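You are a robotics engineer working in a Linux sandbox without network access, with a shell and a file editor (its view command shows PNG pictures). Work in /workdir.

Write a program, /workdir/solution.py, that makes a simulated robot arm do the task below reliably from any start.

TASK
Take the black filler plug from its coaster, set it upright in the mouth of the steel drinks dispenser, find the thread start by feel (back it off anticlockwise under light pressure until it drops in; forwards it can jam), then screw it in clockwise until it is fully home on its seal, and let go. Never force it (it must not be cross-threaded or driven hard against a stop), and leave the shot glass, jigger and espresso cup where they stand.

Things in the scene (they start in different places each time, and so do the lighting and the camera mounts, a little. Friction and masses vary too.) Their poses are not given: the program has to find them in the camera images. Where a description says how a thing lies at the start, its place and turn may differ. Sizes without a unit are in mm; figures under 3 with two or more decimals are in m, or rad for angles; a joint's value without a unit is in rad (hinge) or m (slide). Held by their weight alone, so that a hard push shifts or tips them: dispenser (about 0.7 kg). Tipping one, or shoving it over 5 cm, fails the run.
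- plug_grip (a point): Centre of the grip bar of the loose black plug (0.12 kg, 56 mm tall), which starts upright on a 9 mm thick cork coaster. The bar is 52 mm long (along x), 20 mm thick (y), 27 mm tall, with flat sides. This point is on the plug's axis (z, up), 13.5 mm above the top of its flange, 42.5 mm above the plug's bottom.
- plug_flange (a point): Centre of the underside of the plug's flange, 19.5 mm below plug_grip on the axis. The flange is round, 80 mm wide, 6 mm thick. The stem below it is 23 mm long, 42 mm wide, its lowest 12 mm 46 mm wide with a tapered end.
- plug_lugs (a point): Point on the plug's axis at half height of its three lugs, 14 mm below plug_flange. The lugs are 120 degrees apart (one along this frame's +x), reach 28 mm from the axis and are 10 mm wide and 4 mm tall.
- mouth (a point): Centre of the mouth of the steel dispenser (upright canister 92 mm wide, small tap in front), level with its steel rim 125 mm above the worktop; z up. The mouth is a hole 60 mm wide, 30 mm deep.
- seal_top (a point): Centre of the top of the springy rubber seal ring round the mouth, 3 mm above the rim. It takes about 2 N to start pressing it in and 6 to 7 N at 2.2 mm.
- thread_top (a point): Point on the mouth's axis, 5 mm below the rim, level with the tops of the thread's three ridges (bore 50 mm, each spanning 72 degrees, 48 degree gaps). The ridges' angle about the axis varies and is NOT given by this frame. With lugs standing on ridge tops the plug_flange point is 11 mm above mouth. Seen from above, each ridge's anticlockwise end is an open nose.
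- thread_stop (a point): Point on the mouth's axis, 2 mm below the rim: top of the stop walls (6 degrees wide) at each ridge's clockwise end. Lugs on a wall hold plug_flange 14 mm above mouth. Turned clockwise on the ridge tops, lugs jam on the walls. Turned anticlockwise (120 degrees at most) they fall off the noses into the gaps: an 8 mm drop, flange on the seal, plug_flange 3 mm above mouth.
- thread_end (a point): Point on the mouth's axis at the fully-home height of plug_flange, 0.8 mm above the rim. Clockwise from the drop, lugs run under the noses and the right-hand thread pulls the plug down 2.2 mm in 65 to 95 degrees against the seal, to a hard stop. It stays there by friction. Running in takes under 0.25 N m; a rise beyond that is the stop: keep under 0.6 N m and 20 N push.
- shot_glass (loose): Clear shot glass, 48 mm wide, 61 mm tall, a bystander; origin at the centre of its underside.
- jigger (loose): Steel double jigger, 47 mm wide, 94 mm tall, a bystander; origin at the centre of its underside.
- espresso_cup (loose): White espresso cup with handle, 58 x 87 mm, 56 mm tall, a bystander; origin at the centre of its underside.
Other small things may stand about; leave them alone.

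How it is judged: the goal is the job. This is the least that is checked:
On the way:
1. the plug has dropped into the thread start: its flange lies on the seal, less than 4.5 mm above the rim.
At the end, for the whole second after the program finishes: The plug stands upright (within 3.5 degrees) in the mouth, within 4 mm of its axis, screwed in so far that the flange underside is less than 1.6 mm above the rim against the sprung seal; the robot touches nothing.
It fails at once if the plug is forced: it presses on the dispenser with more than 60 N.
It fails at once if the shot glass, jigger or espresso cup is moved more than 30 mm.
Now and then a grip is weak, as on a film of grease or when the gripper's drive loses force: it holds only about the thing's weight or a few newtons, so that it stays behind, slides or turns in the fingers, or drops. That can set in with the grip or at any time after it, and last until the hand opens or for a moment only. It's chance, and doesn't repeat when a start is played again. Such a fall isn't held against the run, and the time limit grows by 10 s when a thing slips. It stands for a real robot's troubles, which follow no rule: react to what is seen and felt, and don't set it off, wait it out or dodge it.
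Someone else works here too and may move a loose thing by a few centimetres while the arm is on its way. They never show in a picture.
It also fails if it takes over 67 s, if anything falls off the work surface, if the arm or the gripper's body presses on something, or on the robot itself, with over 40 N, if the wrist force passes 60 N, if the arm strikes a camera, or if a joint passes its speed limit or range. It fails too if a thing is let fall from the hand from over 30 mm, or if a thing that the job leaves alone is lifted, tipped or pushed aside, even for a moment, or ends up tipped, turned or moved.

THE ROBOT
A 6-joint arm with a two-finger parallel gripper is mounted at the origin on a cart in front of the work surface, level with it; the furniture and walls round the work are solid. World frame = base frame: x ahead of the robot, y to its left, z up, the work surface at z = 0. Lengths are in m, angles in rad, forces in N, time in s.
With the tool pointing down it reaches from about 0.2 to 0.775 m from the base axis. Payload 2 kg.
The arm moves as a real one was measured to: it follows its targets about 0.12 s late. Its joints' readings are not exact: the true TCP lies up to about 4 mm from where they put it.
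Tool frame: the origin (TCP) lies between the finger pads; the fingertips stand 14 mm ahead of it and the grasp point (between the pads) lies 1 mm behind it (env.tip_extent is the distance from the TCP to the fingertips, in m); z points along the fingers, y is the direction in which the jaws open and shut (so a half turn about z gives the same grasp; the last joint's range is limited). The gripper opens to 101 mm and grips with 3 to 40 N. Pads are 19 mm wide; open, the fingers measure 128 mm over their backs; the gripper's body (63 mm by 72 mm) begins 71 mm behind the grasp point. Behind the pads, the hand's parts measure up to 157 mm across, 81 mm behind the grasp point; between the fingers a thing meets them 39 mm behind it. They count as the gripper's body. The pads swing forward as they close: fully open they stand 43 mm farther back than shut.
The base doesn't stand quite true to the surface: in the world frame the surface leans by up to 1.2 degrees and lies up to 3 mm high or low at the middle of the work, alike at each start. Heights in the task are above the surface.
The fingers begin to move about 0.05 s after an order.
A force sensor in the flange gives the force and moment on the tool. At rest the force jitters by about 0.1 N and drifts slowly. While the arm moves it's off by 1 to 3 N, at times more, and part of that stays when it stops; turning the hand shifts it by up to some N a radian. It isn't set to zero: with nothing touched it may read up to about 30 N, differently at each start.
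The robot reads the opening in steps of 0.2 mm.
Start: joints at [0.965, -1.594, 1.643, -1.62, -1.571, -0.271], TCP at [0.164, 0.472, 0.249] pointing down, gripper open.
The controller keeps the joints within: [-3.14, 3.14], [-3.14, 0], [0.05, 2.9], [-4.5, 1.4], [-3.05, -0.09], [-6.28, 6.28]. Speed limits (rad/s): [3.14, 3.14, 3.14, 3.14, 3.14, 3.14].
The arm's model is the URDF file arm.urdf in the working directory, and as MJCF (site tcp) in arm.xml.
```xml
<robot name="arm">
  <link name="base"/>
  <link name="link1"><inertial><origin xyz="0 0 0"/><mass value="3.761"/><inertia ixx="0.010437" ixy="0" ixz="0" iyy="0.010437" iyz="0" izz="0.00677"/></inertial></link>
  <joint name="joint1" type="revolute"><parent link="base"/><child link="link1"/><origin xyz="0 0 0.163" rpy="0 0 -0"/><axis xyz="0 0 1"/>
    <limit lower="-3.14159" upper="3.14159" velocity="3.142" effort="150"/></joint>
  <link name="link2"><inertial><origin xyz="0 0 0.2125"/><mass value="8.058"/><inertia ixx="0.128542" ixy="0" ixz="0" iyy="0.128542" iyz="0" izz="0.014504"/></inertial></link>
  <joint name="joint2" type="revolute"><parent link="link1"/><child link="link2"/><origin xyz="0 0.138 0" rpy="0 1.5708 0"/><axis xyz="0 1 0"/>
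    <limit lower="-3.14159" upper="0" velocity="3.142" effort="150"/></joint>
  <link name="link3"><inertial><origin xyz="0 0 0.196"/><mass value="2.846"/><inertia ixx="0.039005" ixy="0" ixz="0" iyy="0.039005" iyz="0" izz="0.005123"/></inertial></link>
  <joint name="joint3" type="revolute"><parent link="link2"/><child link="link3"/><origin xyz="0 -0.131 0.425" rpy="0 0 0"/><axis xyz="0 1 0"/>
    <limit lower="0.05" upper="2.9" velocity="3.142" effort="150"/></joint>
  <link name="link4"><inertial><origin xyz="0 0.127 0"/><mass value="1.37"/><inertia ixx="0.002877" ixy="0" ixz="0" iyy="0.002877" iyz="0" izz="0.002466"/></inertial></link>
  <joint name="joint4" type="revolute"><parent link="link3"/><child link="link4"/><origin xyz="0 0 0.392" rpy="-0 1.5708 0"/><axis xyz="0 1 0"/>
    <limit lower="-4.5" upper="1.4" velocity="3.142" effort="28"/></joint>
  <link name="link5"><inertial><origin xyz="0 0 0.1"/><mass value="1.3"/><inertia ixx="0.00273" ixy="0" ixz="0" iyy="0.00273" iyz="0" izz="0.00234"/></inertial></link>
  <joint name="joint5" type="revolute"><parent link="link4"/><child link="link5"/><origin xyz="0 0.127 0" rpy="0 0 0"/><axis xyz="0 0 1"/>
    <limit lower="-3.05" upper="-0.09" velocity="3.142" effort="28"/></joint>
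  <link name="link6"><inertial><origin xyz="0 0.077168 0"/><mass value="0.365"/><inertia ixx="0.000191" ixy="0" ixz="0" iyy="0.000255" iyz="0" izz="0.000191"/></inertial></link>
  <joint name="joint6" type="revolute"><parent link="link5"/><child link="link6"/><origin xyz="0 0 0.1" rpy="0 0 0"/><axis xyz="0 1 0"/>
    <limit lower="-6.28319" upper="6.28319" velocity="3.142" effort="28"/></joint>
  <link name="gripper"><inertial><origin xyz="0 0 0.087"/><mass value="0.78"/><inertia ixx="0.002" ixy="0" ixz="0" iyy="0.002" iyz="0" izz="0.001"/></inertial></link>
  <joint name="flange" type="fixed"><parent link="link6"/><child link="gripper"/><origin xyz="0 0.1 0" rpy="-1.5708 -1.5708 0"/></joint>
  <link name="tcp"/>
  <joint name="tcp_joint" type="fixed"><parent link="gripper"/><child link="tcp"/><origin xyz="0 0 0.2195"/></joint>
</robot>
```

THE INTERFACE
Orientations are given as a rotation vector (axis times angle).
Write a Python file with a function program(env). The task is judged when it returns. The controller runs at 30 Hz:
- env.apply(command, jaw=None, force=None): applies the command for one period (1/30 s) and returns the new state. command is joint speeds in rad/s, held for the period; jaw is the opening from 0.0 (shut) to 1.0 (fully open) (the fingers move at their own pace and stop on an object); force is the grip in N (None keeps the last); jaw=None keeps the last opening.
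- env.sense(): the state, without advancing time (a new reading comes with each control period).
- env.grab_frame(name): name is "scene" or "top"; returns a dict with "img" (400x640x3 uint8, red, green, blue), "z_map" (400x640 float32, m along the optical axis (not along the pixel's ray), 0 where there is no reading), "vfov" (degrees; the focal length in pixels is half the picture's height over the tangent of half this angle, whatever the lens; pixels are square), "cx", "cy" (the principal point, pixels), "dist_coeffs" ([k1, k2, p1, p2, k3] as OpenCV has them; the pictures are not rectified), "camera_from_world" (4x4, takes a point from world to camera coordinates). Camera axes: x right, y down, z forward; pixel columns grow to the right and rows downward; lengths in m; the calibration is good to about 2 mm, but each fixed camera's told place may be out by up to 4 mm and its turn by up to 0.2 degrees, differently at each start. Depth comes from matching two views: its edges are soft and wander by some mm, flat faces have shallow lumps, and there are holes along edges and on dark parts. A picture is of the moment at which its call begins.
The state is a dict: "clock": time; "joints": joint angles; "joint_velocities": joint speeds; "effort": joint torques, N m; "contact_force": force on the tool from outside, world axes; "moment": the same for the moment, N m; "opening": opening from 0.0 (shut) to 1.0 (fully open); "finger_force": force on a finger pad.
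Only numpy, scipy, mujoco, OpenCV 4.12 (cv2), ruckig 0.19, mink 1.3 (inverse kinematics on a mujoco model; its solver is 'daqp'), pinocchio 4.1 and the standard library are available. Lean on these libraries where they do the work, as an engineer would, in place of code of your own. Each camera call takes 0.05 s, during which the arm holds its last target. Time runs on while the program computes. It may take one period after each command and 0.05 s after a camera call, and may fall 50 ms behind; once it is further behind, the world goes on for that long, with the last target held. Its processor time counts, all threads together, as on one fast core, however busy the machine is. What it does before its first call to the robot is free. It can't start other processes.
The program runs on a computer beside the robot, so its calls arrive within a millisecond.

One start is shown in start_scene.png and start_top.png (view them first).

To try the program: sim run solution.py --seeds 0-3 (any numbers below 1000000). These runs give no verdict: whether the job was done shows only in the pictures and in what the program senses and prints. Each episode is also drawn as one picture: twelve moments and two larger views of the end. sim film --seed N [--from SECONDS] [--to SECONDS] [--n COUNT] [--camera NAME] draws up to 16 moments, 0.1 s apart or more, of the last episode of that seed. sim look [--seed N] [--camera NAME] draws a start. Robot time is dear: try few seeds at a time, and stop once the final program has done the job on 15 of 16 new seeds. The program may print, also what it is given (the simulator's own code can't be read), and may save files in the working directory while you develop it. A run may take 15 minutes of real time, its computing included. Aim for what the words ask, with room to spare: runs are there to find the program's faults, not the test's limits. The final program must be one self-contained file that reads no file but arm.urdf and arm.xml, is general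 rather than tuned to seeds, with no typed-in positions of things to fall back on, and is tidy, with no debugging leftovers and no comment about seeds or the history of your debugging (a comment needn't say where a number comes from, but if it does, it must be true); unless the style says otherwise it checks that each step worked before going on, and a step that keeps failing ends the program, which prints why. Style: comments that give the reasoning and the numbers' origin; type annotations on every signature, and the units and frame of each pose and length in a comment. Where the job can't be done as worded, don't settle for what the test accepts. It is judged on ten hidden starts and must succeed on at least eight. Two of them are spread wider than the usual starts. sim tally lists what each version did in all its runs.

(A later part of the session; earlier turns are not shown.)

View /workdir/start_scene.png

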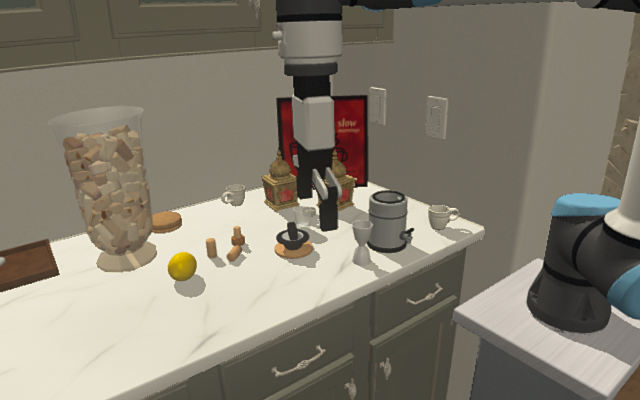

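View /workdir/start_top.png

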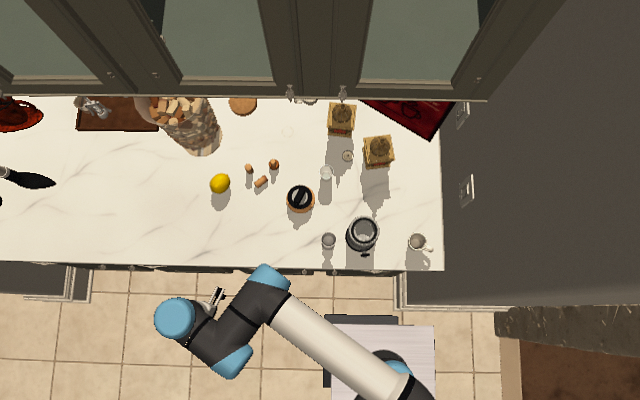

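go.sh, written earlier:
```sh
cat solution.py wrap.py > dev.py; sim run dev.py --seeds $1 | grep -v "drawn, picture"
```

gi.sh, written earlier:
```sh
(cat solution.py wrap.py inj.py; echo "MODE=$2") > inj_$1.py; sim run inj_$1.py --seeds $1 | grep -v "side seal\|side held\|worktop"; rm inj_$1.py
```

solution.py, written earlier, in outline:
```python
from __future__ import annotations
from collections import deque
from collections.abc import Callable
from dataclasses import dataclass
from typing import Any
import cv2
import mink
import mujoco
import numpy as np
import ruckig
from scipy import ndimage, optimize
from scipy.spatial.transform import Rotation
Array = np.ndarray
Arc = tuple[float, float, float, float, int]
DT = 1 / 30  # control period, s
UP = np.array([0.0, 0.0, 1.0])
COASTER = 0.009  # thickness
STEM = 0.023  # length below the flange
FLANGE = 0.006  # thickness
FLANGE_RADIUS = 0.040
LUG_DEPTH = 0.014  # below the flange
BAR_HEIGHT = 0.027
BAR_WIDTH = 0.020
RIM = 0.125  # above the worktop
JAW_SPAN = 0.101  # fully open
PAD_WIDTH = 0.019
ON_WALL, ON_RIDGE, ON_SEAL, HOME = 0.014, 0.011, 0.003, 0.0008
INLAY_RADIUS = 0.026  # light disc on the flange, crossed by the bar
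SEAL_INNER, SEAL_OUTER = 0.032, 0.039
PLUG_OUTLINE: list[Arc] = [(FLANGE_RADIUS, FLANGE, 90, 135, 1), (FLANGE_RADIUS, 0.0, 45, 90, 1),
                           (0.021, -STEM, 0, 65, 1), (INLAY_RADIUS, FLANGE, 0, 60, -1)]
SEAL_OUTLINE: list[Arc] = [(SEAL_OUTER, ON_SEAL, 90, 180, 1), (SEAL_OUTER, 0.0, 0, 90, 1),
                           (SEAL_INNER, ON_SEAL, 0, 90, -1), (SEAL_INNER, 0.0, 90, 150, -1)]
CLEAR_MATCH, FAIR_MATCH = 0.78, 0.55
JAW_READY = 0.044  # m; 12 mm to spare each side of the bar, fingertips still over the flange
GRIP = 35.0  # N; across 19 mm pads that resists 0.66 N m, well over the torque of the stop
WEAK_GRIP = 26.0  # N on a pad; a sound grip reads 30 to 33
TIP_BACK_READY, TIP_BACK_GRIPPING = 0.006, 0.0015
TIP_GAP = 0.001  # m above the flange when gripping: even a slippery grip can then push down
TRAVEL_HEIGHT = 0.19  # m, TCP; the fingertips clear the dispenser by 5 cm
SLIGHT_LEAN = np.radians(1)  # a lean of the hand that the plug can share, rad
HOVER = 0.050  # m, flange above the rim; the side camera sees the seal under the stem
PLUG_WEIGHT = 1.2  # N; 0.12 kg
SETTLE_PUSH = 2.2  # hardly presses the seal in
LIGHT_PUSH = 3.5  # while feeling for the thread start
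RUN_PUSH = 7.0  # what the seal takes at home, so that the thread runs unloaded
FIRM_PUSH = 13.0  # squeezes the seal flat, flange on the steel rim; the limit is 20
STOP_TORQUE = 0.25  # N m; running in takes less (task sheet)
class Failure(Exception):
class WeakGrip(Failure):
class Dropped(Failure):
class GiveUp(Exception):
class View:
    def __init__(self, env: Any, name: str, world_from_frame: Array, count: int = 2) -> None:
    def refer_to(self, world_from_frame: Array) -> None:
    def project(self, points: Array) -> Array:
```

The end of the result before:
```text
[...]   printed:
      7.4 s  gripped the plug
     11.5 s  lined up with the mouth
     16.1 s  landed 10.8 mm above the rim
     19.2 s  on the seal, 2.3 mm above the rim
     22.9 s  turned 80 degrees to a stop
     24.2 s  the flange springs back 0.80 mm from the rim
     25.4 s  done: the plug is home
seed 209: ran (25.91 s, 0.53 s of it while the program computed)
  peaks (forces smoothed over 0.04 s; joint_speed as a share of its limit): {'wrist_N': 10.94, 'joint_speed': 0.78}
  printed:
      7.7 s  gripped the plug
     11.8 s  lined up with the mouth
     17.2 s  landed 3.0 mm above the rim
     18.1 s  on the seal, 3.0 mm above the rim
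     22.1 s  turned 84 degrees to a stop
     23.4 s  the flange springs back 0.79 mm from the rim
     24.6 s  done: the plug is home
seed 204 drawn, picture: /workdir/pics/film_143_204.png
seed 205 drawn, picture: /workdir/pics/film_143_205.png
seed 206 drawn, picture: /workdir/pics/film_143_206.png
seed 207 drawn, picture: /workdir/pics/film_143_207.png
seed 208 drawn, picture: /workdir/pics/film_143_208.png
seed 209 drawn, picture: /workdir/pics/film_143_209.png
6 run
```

```bash
cd /workdir && sim film --seed 207 --from 21 --to 39 --n 16 --camera scene; cat go.sh wrap.py p3.py; ls -t data | head -5
```

View /workdir/pics/film_143_207.png

```text
picture: /workdir/pics/part_3_207.png
cat solution.py wrap.py > dev.py; sim run dev.py --seeds $1 | grep -v "drawn, picture"

import pickle as _pk, os as _os
_orig=program
def program(env):
    L=[];S=[];FR=[]
    st,sy,gv=Arm.step,Job.say,View.__init__
    J=[]
    def step(self,pose,jaw=None):
        try: st(self,pose,jaw)
        finally:
            h=np.nan
            if J and J[0].hold is not None and J[0].worktop_z is not None:h=J[0].height()
            L.append(dict(self.state,x=self.pose.copy(),p=self.measured_pose(),load=self.load,raw=self.loads[-1],h=h,tag=S[-1] if S else ''))
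    def say(self,t):
        if not J:J.append(self)
        if not t.startswith(' '):S.append(t[:12]+' '*(len(S)%2))
        sy(self,t)
        if _os.path.exists('SNAP') and any(k in t for k in('fresh','straddl','drop','on the seal','gripped')):View(self.env,'scene',np.eye(4),1)
    def vi(self,env,name,*a,**k):
        gv(self,env,name,*a,**k);f=dict(self.frames[0]);f['z_map']=f['z_map'].astype('f2');FR.append((env.sense()['clock'],name,f))
    Arm.step,Job.say,View.__init__=step,say,vi
    np.set_printoptions(precision=4,suppress=True)
    try:_orig(env)
    finally:
        key='%d'%(abs(FR[0][2]['camera_from_world'][0,3])*1e6);print('log',key)
        _pk.dump(dict(log=L,frames=FR[:40],W=J[0].world_from_table if J else None),open('data/r_%s.pkl'%key,'wb'))
import pickle,sys,numpy as np
from plot import plot
d=pickle.load(open('data/r_%s.pkl'%sys.argv[1],'rb'));t0=float(sys.argv[3]);t1=float(sys.argv[4]) if len(sys.argv)>4 else 99
L=[l for l in d['log'] if t0<=l['clock']<=t1];g=lambda k:np.array([l[k] for l in L]);W=g('load')
plot(g('clock'),[('h',np.clip(np.nan_to_num(g('h')),-.005,.02 if len(sys.argv)<6 else 1)*1e3 if len(sys.argv)<6 else g('p')[:,2]*1e3),('yaw',np.degrees(g('x')[:,3])),('xy',(g('p')[:,:2]-g('p')[-1,:2])*1e3),('Fxy',np.clip(W[:,:2],-6,6)),('Fz',np.clip(np.c_[W[:,2],g('contact_force')[:,2]-g('contact_force')[0,2]],-4,22)),('Mz',np.clip(W[:,5],-.4,.5)),('open',np.clip(g('opening')*101,0,30)),('ff',g('finger_force'))],sys.argv[2],list(g('tag')),H=170)
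r_192716.pkl
r_189518.pkl
r_152007.pkl
r_221987.pkl
miss.pkl
```

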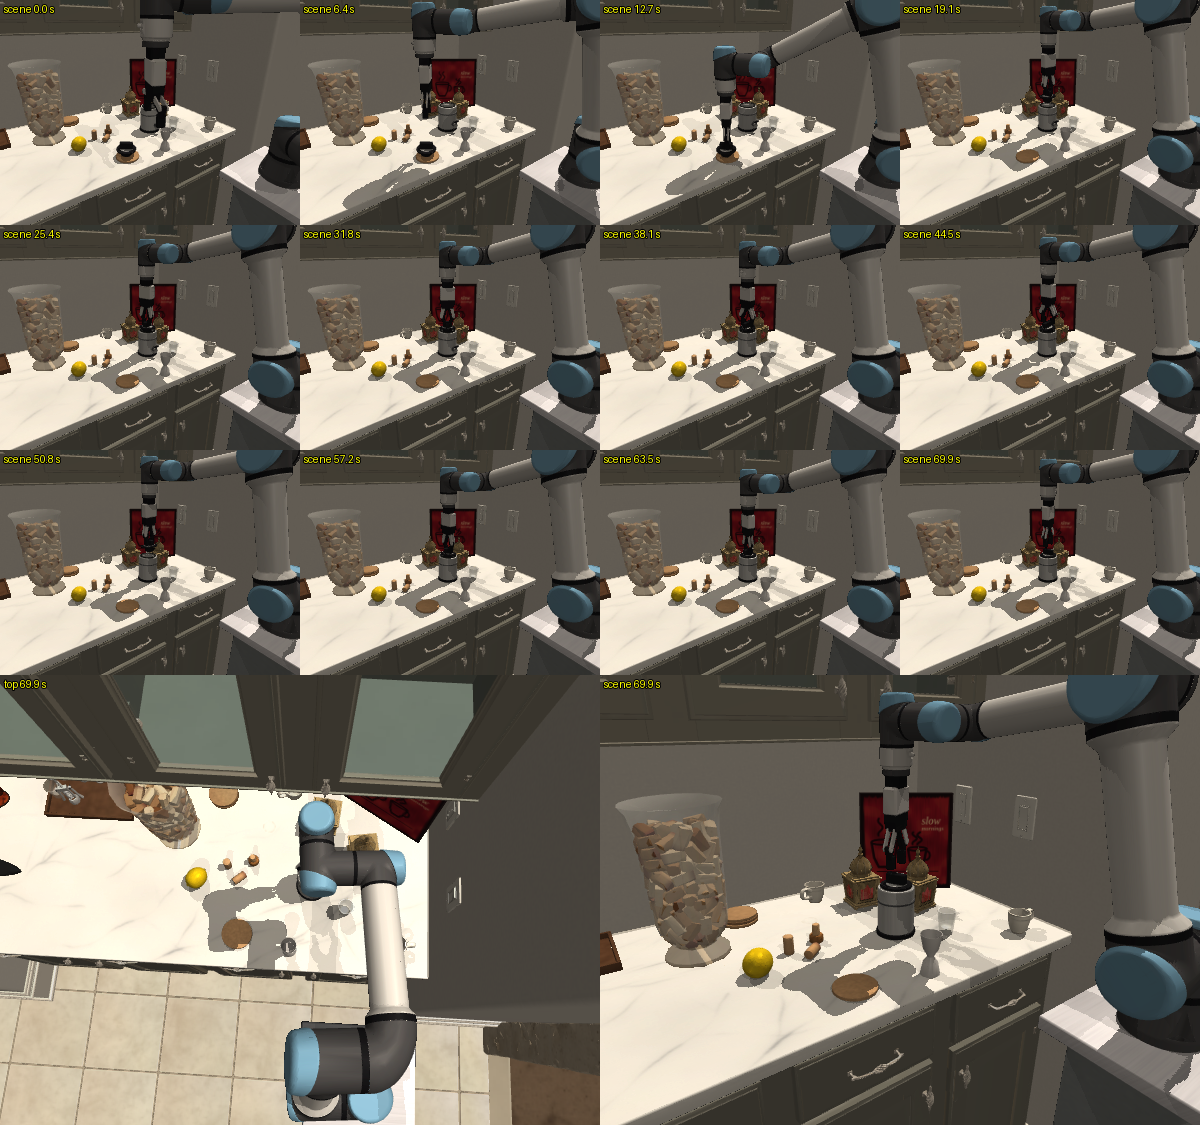

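```bash
cd /workdir && ./go.sh 207; ./go.sh 204
```

```text
bash: ./go.sh: Permission denied
bash: ./go.sh: Permission denied
```

```bash
cd /workdir && sh go.sh 207; sh go.sh 204
```

```text
seed 207: ran (31.17 s, 0.78 s of it while the program computed)
  peaks (forces smoothed over 0.04 s; joint_speed as a share of its limit): {'wrist_N': 10.74, 'joint_speed': 0.63}; upsets: ['dispenser was moved 16 mm at 2.2 s']
  printed:
      2.4 s  the plug is hidden or has been moved: looking again
     12.5 s  gripped the plug
     16.4 s  lined up with the mouth
     22.1 s  landed 2.2 mm above the rim
     23.0 s  on the seal, 2.1 mm above the rim
     26.8 s  turned 82 degrees to a stop
     28.7 s  the flange springs back 0.85 mm from the rim
     29.9 s  done: the plug is home
    log 169568
1 run
seed 204: ran (33.47 s, 0.72 s of it while the program computed)
  peaks (forces smoothed over 0.04 s; joint_speed as a share of its limit): {'wrist_N': 11.17, 'joint_speed': 0.63}
  printed:
      7.0 s  gripped the plug
     11.1 s  lined up with the mouth
     14.8 s  landed 15.8 mm above the rim
     21.3 s  took a fresh grip
     26.1 s  on the seal, 2.0 mm above the rim
     29.4 s  turned 73 degrees to a stop
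     31.0 s  the flange springs back 0.92 mm from the rim
     32.2 s  done: the plug is home
    log 183973
1 run
```

```bash
cd /workdir && python3 p3.py 183973 o.png 11 28; python3 -c "
import cv2
im=cv2.imread('pics/part_3_207.png');print(im.shape)
h,w=im.shape[0]//4,im.shape[1]//4
t=[cv2.resize(im[r*h+int(h*.28):r*h+int(h*.62),c*w+int(w*.40):c*w+int(w*.60)],None,fx=3.6,fy=3.6,interpolation=cv2.INTER_CUBIC) for r in range(4) for c in range(4)]
import numpy as np
cv2.imwrite('o2.png',np.vstack([np.hstack(t[i*4:i*4+4]) for i in range(4)]))"
```

View /workdir/o.png

View /workdir/o2.png

```text
(900, 1200, 3)
```

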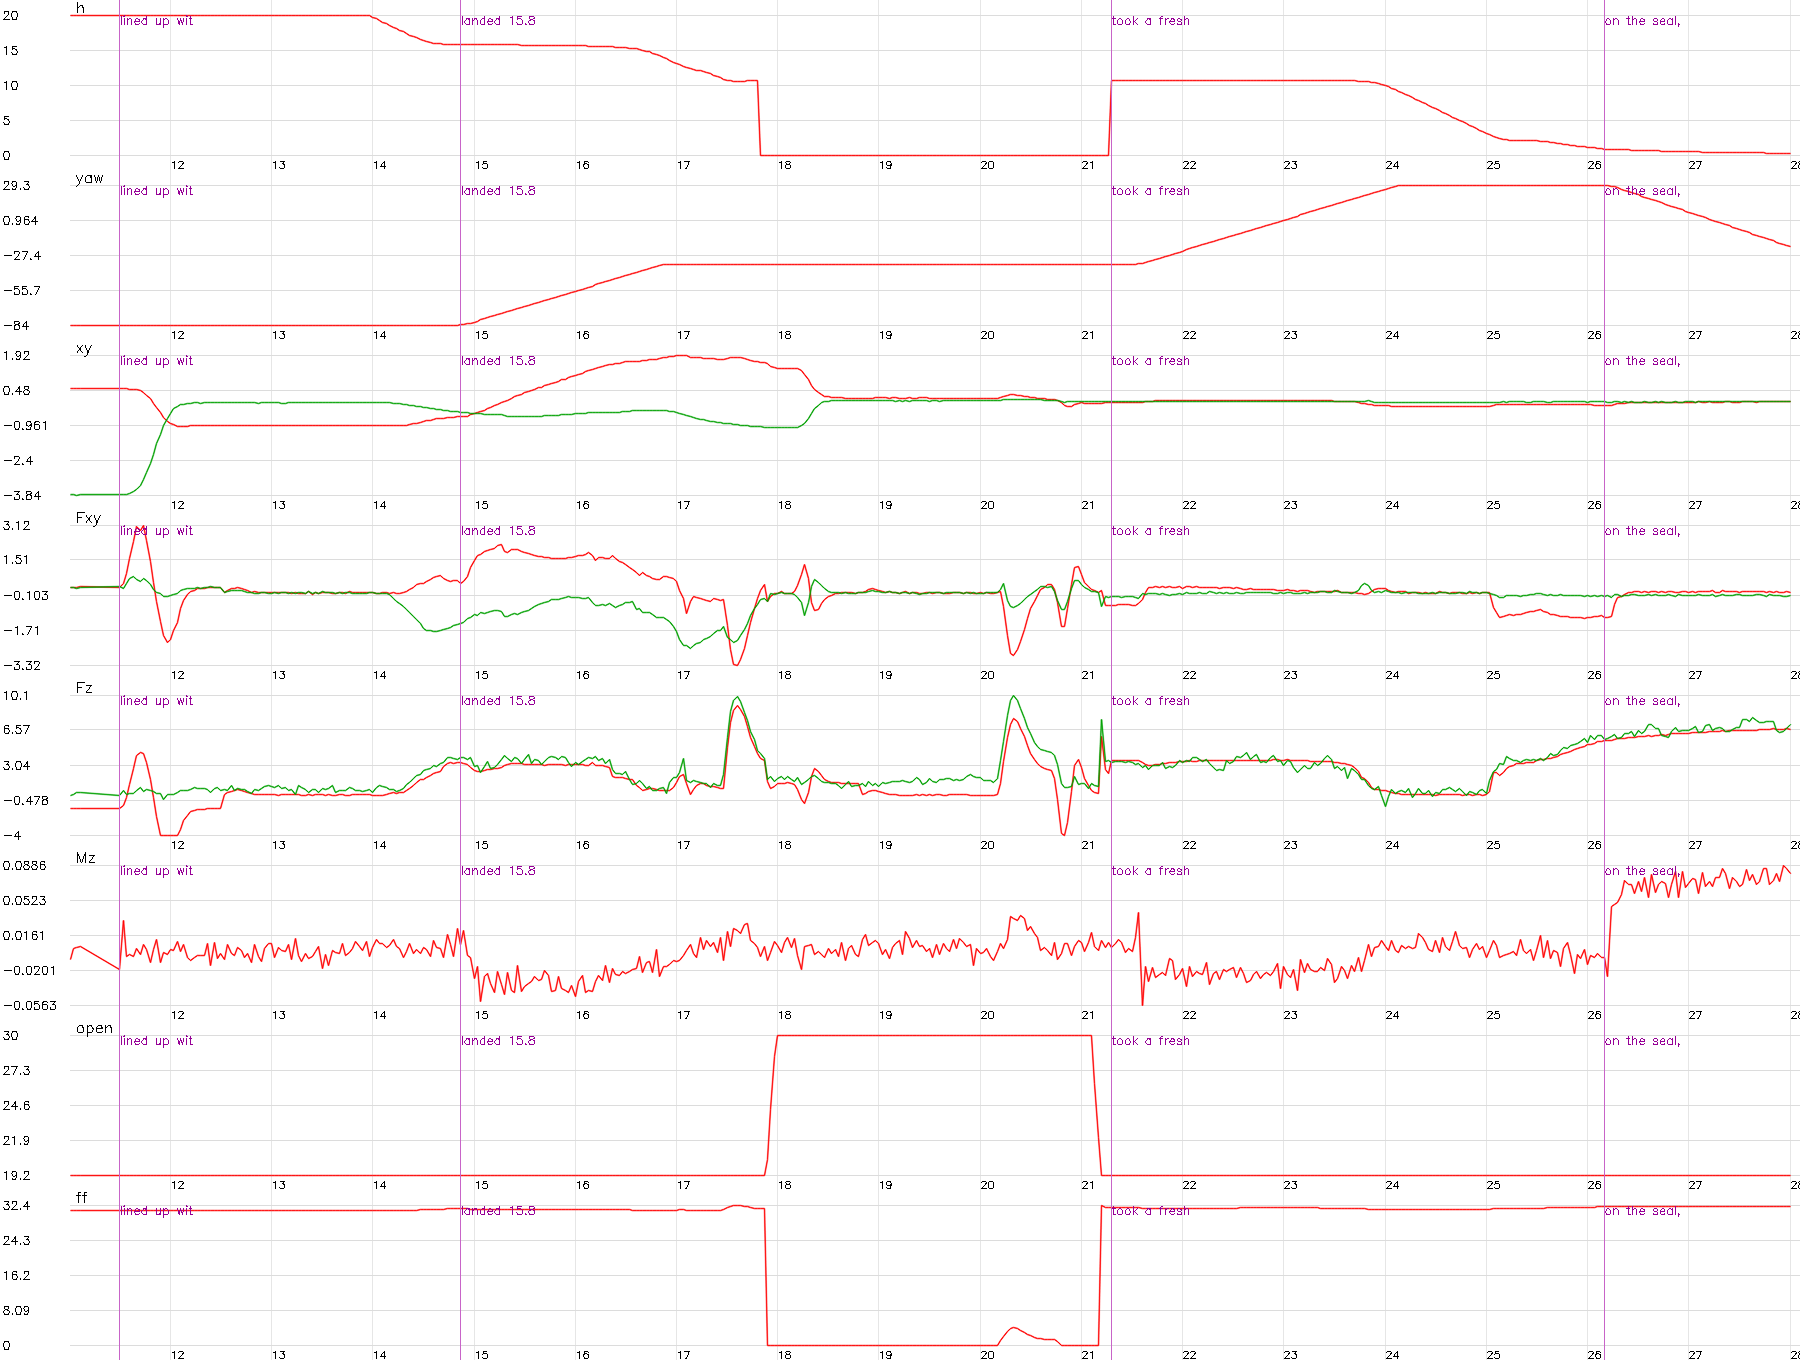

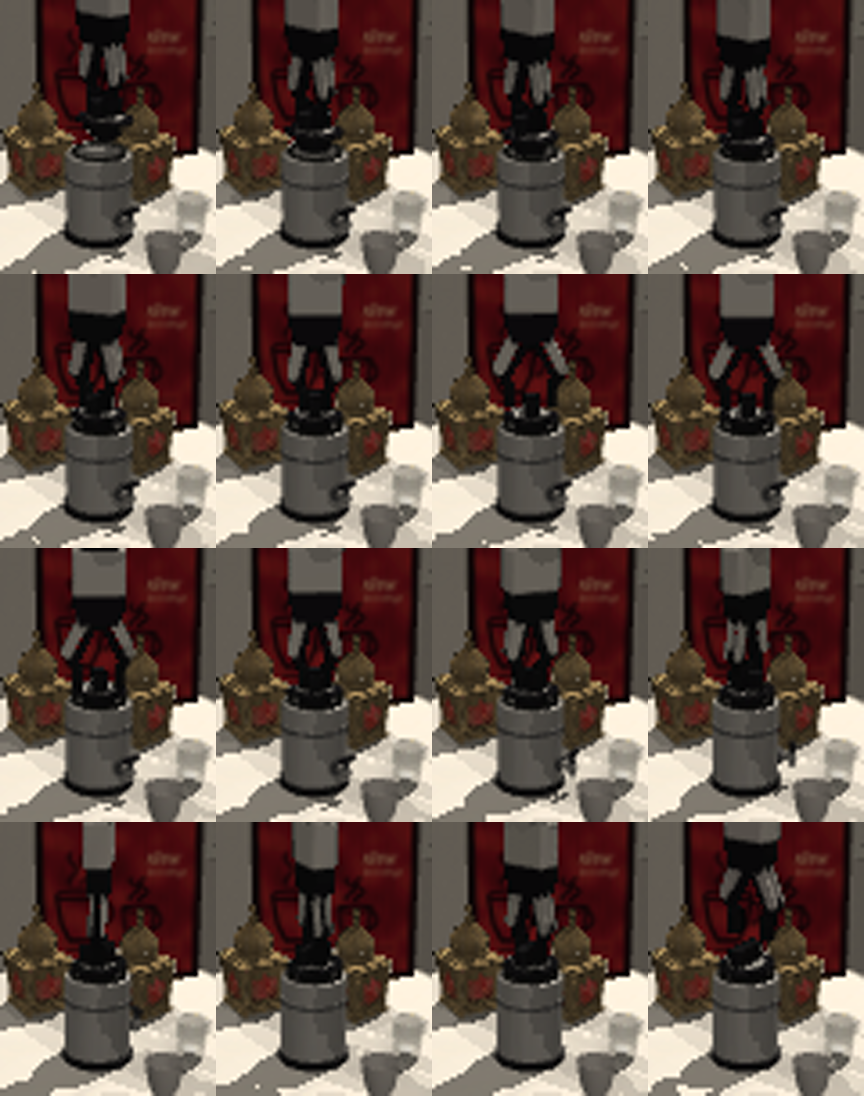

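```bash
cd /workdir && cat > sv.py <<'EOF'
import pickle,sys,numpy as np,cv2
import solution as S
from scipy.spatial.transform import Rotation
np.set_printoptions(precision=1,suppress=True)
class E:
    def __init__(s,f):s.f=dict(f);s.f['z_map']=s.f['z_map'].astype('f4')
    def grab_frame(s,n):return s.f
tiles=[]
for key in sys.argv[1:]:
    d=pickle.load(open('data/r_%s.pkl'%key,'rb'));W=d['W'];L=d['log'];T=np.array([l['clock'] for l in L])
    top=[f for f in d['frames'] if f[1]=='top']
    mouth=None
    for f in top:
        m=S.Plan(S.View(E(f[2]),'top',W,1)).find_mouth()
        if m is not None:mouth=m
    print(key,mouth*1e3)
    for t,n,f in d['frames']:
        l=L[min(np.searchsorted(T,t),len(L)-1)-1]
        if n!='scene' or not 0.04<l['h']<0.06:continue
        v=S.View(E(f),n,W,1);pose=l['x']
        ss,sc=S.match_outline(v,S.SEAL_OUTLINE,mouth,reach=.06)
        print(' t',round(t,1),'yaw',round(np.degrees(pose[3])),'seal',ss*1e3,round(sc,2))
        lugs=np.array([*pose[:2],mouth[2]])+(S.HOVER-S.LUG_DEPTH)*S.UP
        for gain in(1,3):
            fits=[]
            for deg in range(-36,37,6):
                turn=S.attitude(pose)*Rotation.from_euler('y',deg,degrees=True)
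                sh,sc=S.match_outline(v,S.PLUG_OUTLINE,lugs+turn.apply(S.LUG_DEPTH*S.UP),turn,.03,gain)
                fits.append((round(sc,2),deg,sh*1e3))
            print('   gain',gain,[f for f in fits if abs(f[1])<=6],'best',max(fits,key=lambda f:f[0]))
        c=v.project(lugs).astype(int)
        tiles.append(cv2.resize((255*(f['img'][c[1]-35:c[1]+35,c[0]-35:c[0]+35,::-1]/255.)**.6).astype('u1'),None,fx=5,fy=5,interpolation=cv2.INTER_CUBIC))
cv2.imwrite('o.png',np.hstack(tiles[:5]))
EOF
python3 sv.py 183973 169568
```

View /workdir/o.png

```text
183973 [494.3 211.  125. ]
 t 9.2 yaw 6 seal [2.6 4.2] 0.95
   gain 1 [(0.77, -6, array([4.2, 1.2])), (0.84, 0, array([7.4, 2.8])), (0.66, 6, array([9.2, 3.6]))] best (0.84, 0, array([7.4, 2.8]))
   gain 3 [(0.85, -6, array([4.6, 1.4])), (0.97, 0, array([7.2, 2.8])), (0.78, 6, array([9.8, 3.8]))] best (0.97, 0, array([7.2, 2.8]))
 t 11.2 yaw -84 seal [3.  4.4] 0.95
   gain 1 [(0.85, -6, array([4.8, 0.8])), (0.75, 0, array([2.2, 2.8])), (0.62, 6, array([1. , 3.4]))] best (0.85, -6, array([4.8, 0.8]))
   gain 3 [(0.98, -6, array([4.8, 0.8])), (0.85, 0, array([0.4, 3. ])), (0.75, 6, array([-3.2, 12.4]))] best (0.98, -6, array([4.8, 0.8]))
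169568 [593.3 168.4 125. ]
 t 14.7 yaw 9 seal [ 2.8 -1.2] 0.97
   gain 1 [(0.71, -6, array([-0.6, -3.4])), (0.79, 0, array([ 3. , -1.8])), (0.63, 6, array([16.4, 31. ]))] best (0.79, 0, array([ 3. , -1.8]))
   gain 3 [(0.83, -6, array([ 0.4, -3. ])), (0.94, 0, array([ 3.4, -1.6])), (0.72, 6, array([16.6, 31.4]))] best (0.94, 0, array([ 3.4, -1.6]))
 t 16.5 yaw -81 seal [ 2.8 -1.2] 0.97
   gain 1 [(0.8, -6, array([13.4, -3.4])), (0.86, 0, array([11.4, -1.8])), (0.56, 6, array([10.2, -0.4]))] best (0.86, 0, array([11.4, -1.8]))
   gain 3 [(0.88, -6, array([12. , -3.2])), (0.99, 0, array([11.6, -1.6])), (0.72, 6, array([ 9.2, -0.4]))] best (0.99, 0, array([11.6, -1.6]))
```

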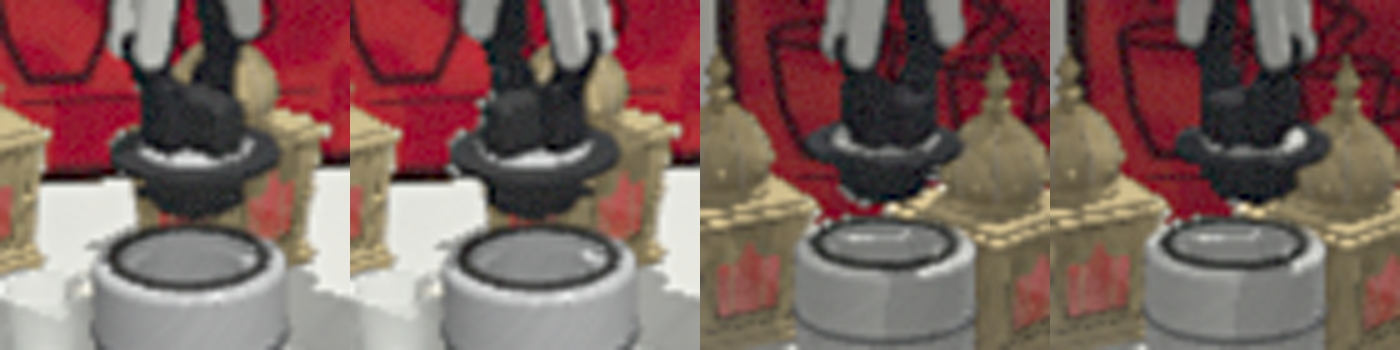

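```bash
cd /workdir && cat > sv2.py <<'EOF'
import pickle,sys,glob,numpy as np,cv2
import solution as S
class E:
    def __init__(s,f):s.f=dict(f);s.f['z_map']=s.f['z_map'].astype('f4')
    def grab_frame(s,n):return s.f
out=[]
for fn in sorted(glob.glob('data/r_*.pkl')):
    try:
        d=pickle.load(open(fn,'rb'));W=d['W'];L=d['log'];T=np.array([l['clock'] for l in L])
        items=[]
        for t,n,f in d['frames']:
            l=L[min(np.searchsorted(T,t),len(L)-1)-1]
            if n!='scene' or not 0.045<l['h']<0.055 or len(l['x'])!=6:continue
            items.append((t,f,l['x'],l['finger_force']))
        if items:out.append((fn,W,items[-2:]));print(fn,[(round(i[0],1),round(np.degrees(i[2][3])),round(i[3])) for i in items])
    except Exception as e:print(fn,'x',repr(e)[:40])
pickle.dump(out,open('data/hover.pkl','wb'))
EOF
python3 sv2.py; cat gi.sh; cat inject.py 2>/dev/null; ls
```

```text
data/r_141239.pkl [(17.7, 9, 31), (19.5, -81, 31)]
data/r_160803.pkl [(9.8, 179, 32), (11.7, 89, 32)]
data/r_169568.pkl [(14.7, 9, 31), (16.5, -81, 31)]
data/r_172512.pkl [(9.0, 3, 31), (10.8, -87, 31)]
data/r_173392.pkl [(10.2, 175, 31), (11.9, 85, 31)]
data/r_176018.pkl [(9.8, 12, 31), (10.6, 12, 31), (12.5, -78, 31)]
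data/r_179818.pkl [(9.2, 0, 31), (11.0, -90, 31)]
data/r_181409.pkl [(14.1, 14, 31), (15.9, -76, 31)]
data/r_181589.pkl [(10.4, 10, 31), (12.2, -80, 31)]
data/r_182242.pkl [(9.9, 184, 31), (21.9, 4, 33), (23.7, -86, 33)]
data/r_183760.pkl [(10.8, 183, 32), (12.6, 93, 32)]
data/r_183973.pkl [(9.2, 6, 31), (11.2, -84, 31)]
data/r_185040.pkl [(10.5, 8, 31), (12.4, -82, 31)]
data/r_186098.pkl [(9.4, 8, 31), (10.3, 8, 31), (12.2, -82, 31)]
data/r_187146.pkl [(9.6, 15, 31), (10.4, 15, 31), (12.4, -75, 31)]
data/r_189313.pkl [(13.5, 13, 31), (15.3, -77, 31)]
data/r_190425.pkl [(9.4, -1, 31), (11.3, -91, 31)]
data/r_190966.pkl [(9.3, -4, 31), (11.1, -94, 31)]
data/r_191660.pkl [(13.3, 183, 31), (15.1, 93, 31)]
data/r_192716.pkl [(15.3, 5, 32), (17.3, -85, 32)]
data/r_192762.pkl [(10.4, 12, 31), (12.3, -78, 31)]
data/r_193119.pkl [(10.0, 6, 31), (10.8, 6, 31), (12.7, -84, 31)]
data/r_194090.pkl [(13.8, -4, 31), (15.7, -94, 31)]
data/r_198871.pkl [(9.4, 5, 31), (19.5, 5, 40), (21.3, -85, 40)]
data/r_202199.pkl [(9.8, 14, 32), (11.6, -76, 32)]
data/r_205323.pkl [(0.2, -123, 0), (10.2, 81, 0), (18.5, 10, 31), (19.3, 10, 31), (21.0, -80, 31)]
data/r_206742.pkl [(13.6, 6, 31), (15.4, -84, 31)]
data/r_209231.pkl [(9.7, 0, 31), (11.6, -90, 31)]
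data/r_209971.pkl [(9.2, 180, 31), (11.0, 90, 31)]
data/r_210498.pkl [(0.2, -141, 0), (17.2, 5, 31), (18.0, 5, 31), (19.6, -85, 31)]
data/r_210964.pkl [(0.2, 20, 0), (8.4, 180, 31), (10.1, 90, 31)]
data/r_211731.pkl [(9.7, 5, 31), (11.5, -85, 31)]
data/r_212337.pkl [(9.5, 1, 31), (11.3, -89, 31)]
data/r_212779.pkl [(10.4, 14, 31), (11.3, 14, 31), (13.2, -76, 31)]
data/r_213666.pkl [(14.1, 5, 31), (24.5, 5, 33), (26.4, -85, 33)]
data/r_215924.pkl [(10.6, 179, 31), (12.5, 89, 31)]
data/r_217559.pkl [(9.8, -1, 31), (11.6, -91, 31)]
data/r_217844.pkl [(13.6, 5, 31), (15.4, -85, 31)]
data/r_223423.pkl [(14.6, 11, 31), (16.4, -79, 31)]
data/r_232468.pkl [(9.2, 181, 31), (11.1, 91, 31)]
data/r_233456.pkl [(9.4, 1, 31), (10.2, 1, 31), (12.0, -89, 31)]
data/r_240049.pkl [(9.9, 184, 32), (11.7, 94, 32)]
(cat solution.py wrap.py inj.py; echo "MODE=$2") > inj_$1.py; sim run inj_$1.py --seeds $1 | grep -v "side seal\|side held\|worktop"; rm inj_$1.py
arm.urdf
arm.xml
armlib.py
data
dev.py
e1.py
e1b.py
gi.sh
go.sh
grab.py
inj.py
lib.py
look.py
look.txt
o.png
o2.png
p1.py
p2.py
p3.py
pics
plot.py
solution.py
solution_dev.bak
start_scene.png
start_top.png
sv.py
sv2.py
t1.py
t2.py
t3.py
t4.py
t5.py
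t6.py
t7.py
v.py
v2.py
v2.py.bak
v3.py
v4.py
v5.py
vv.py
wrap.py
```

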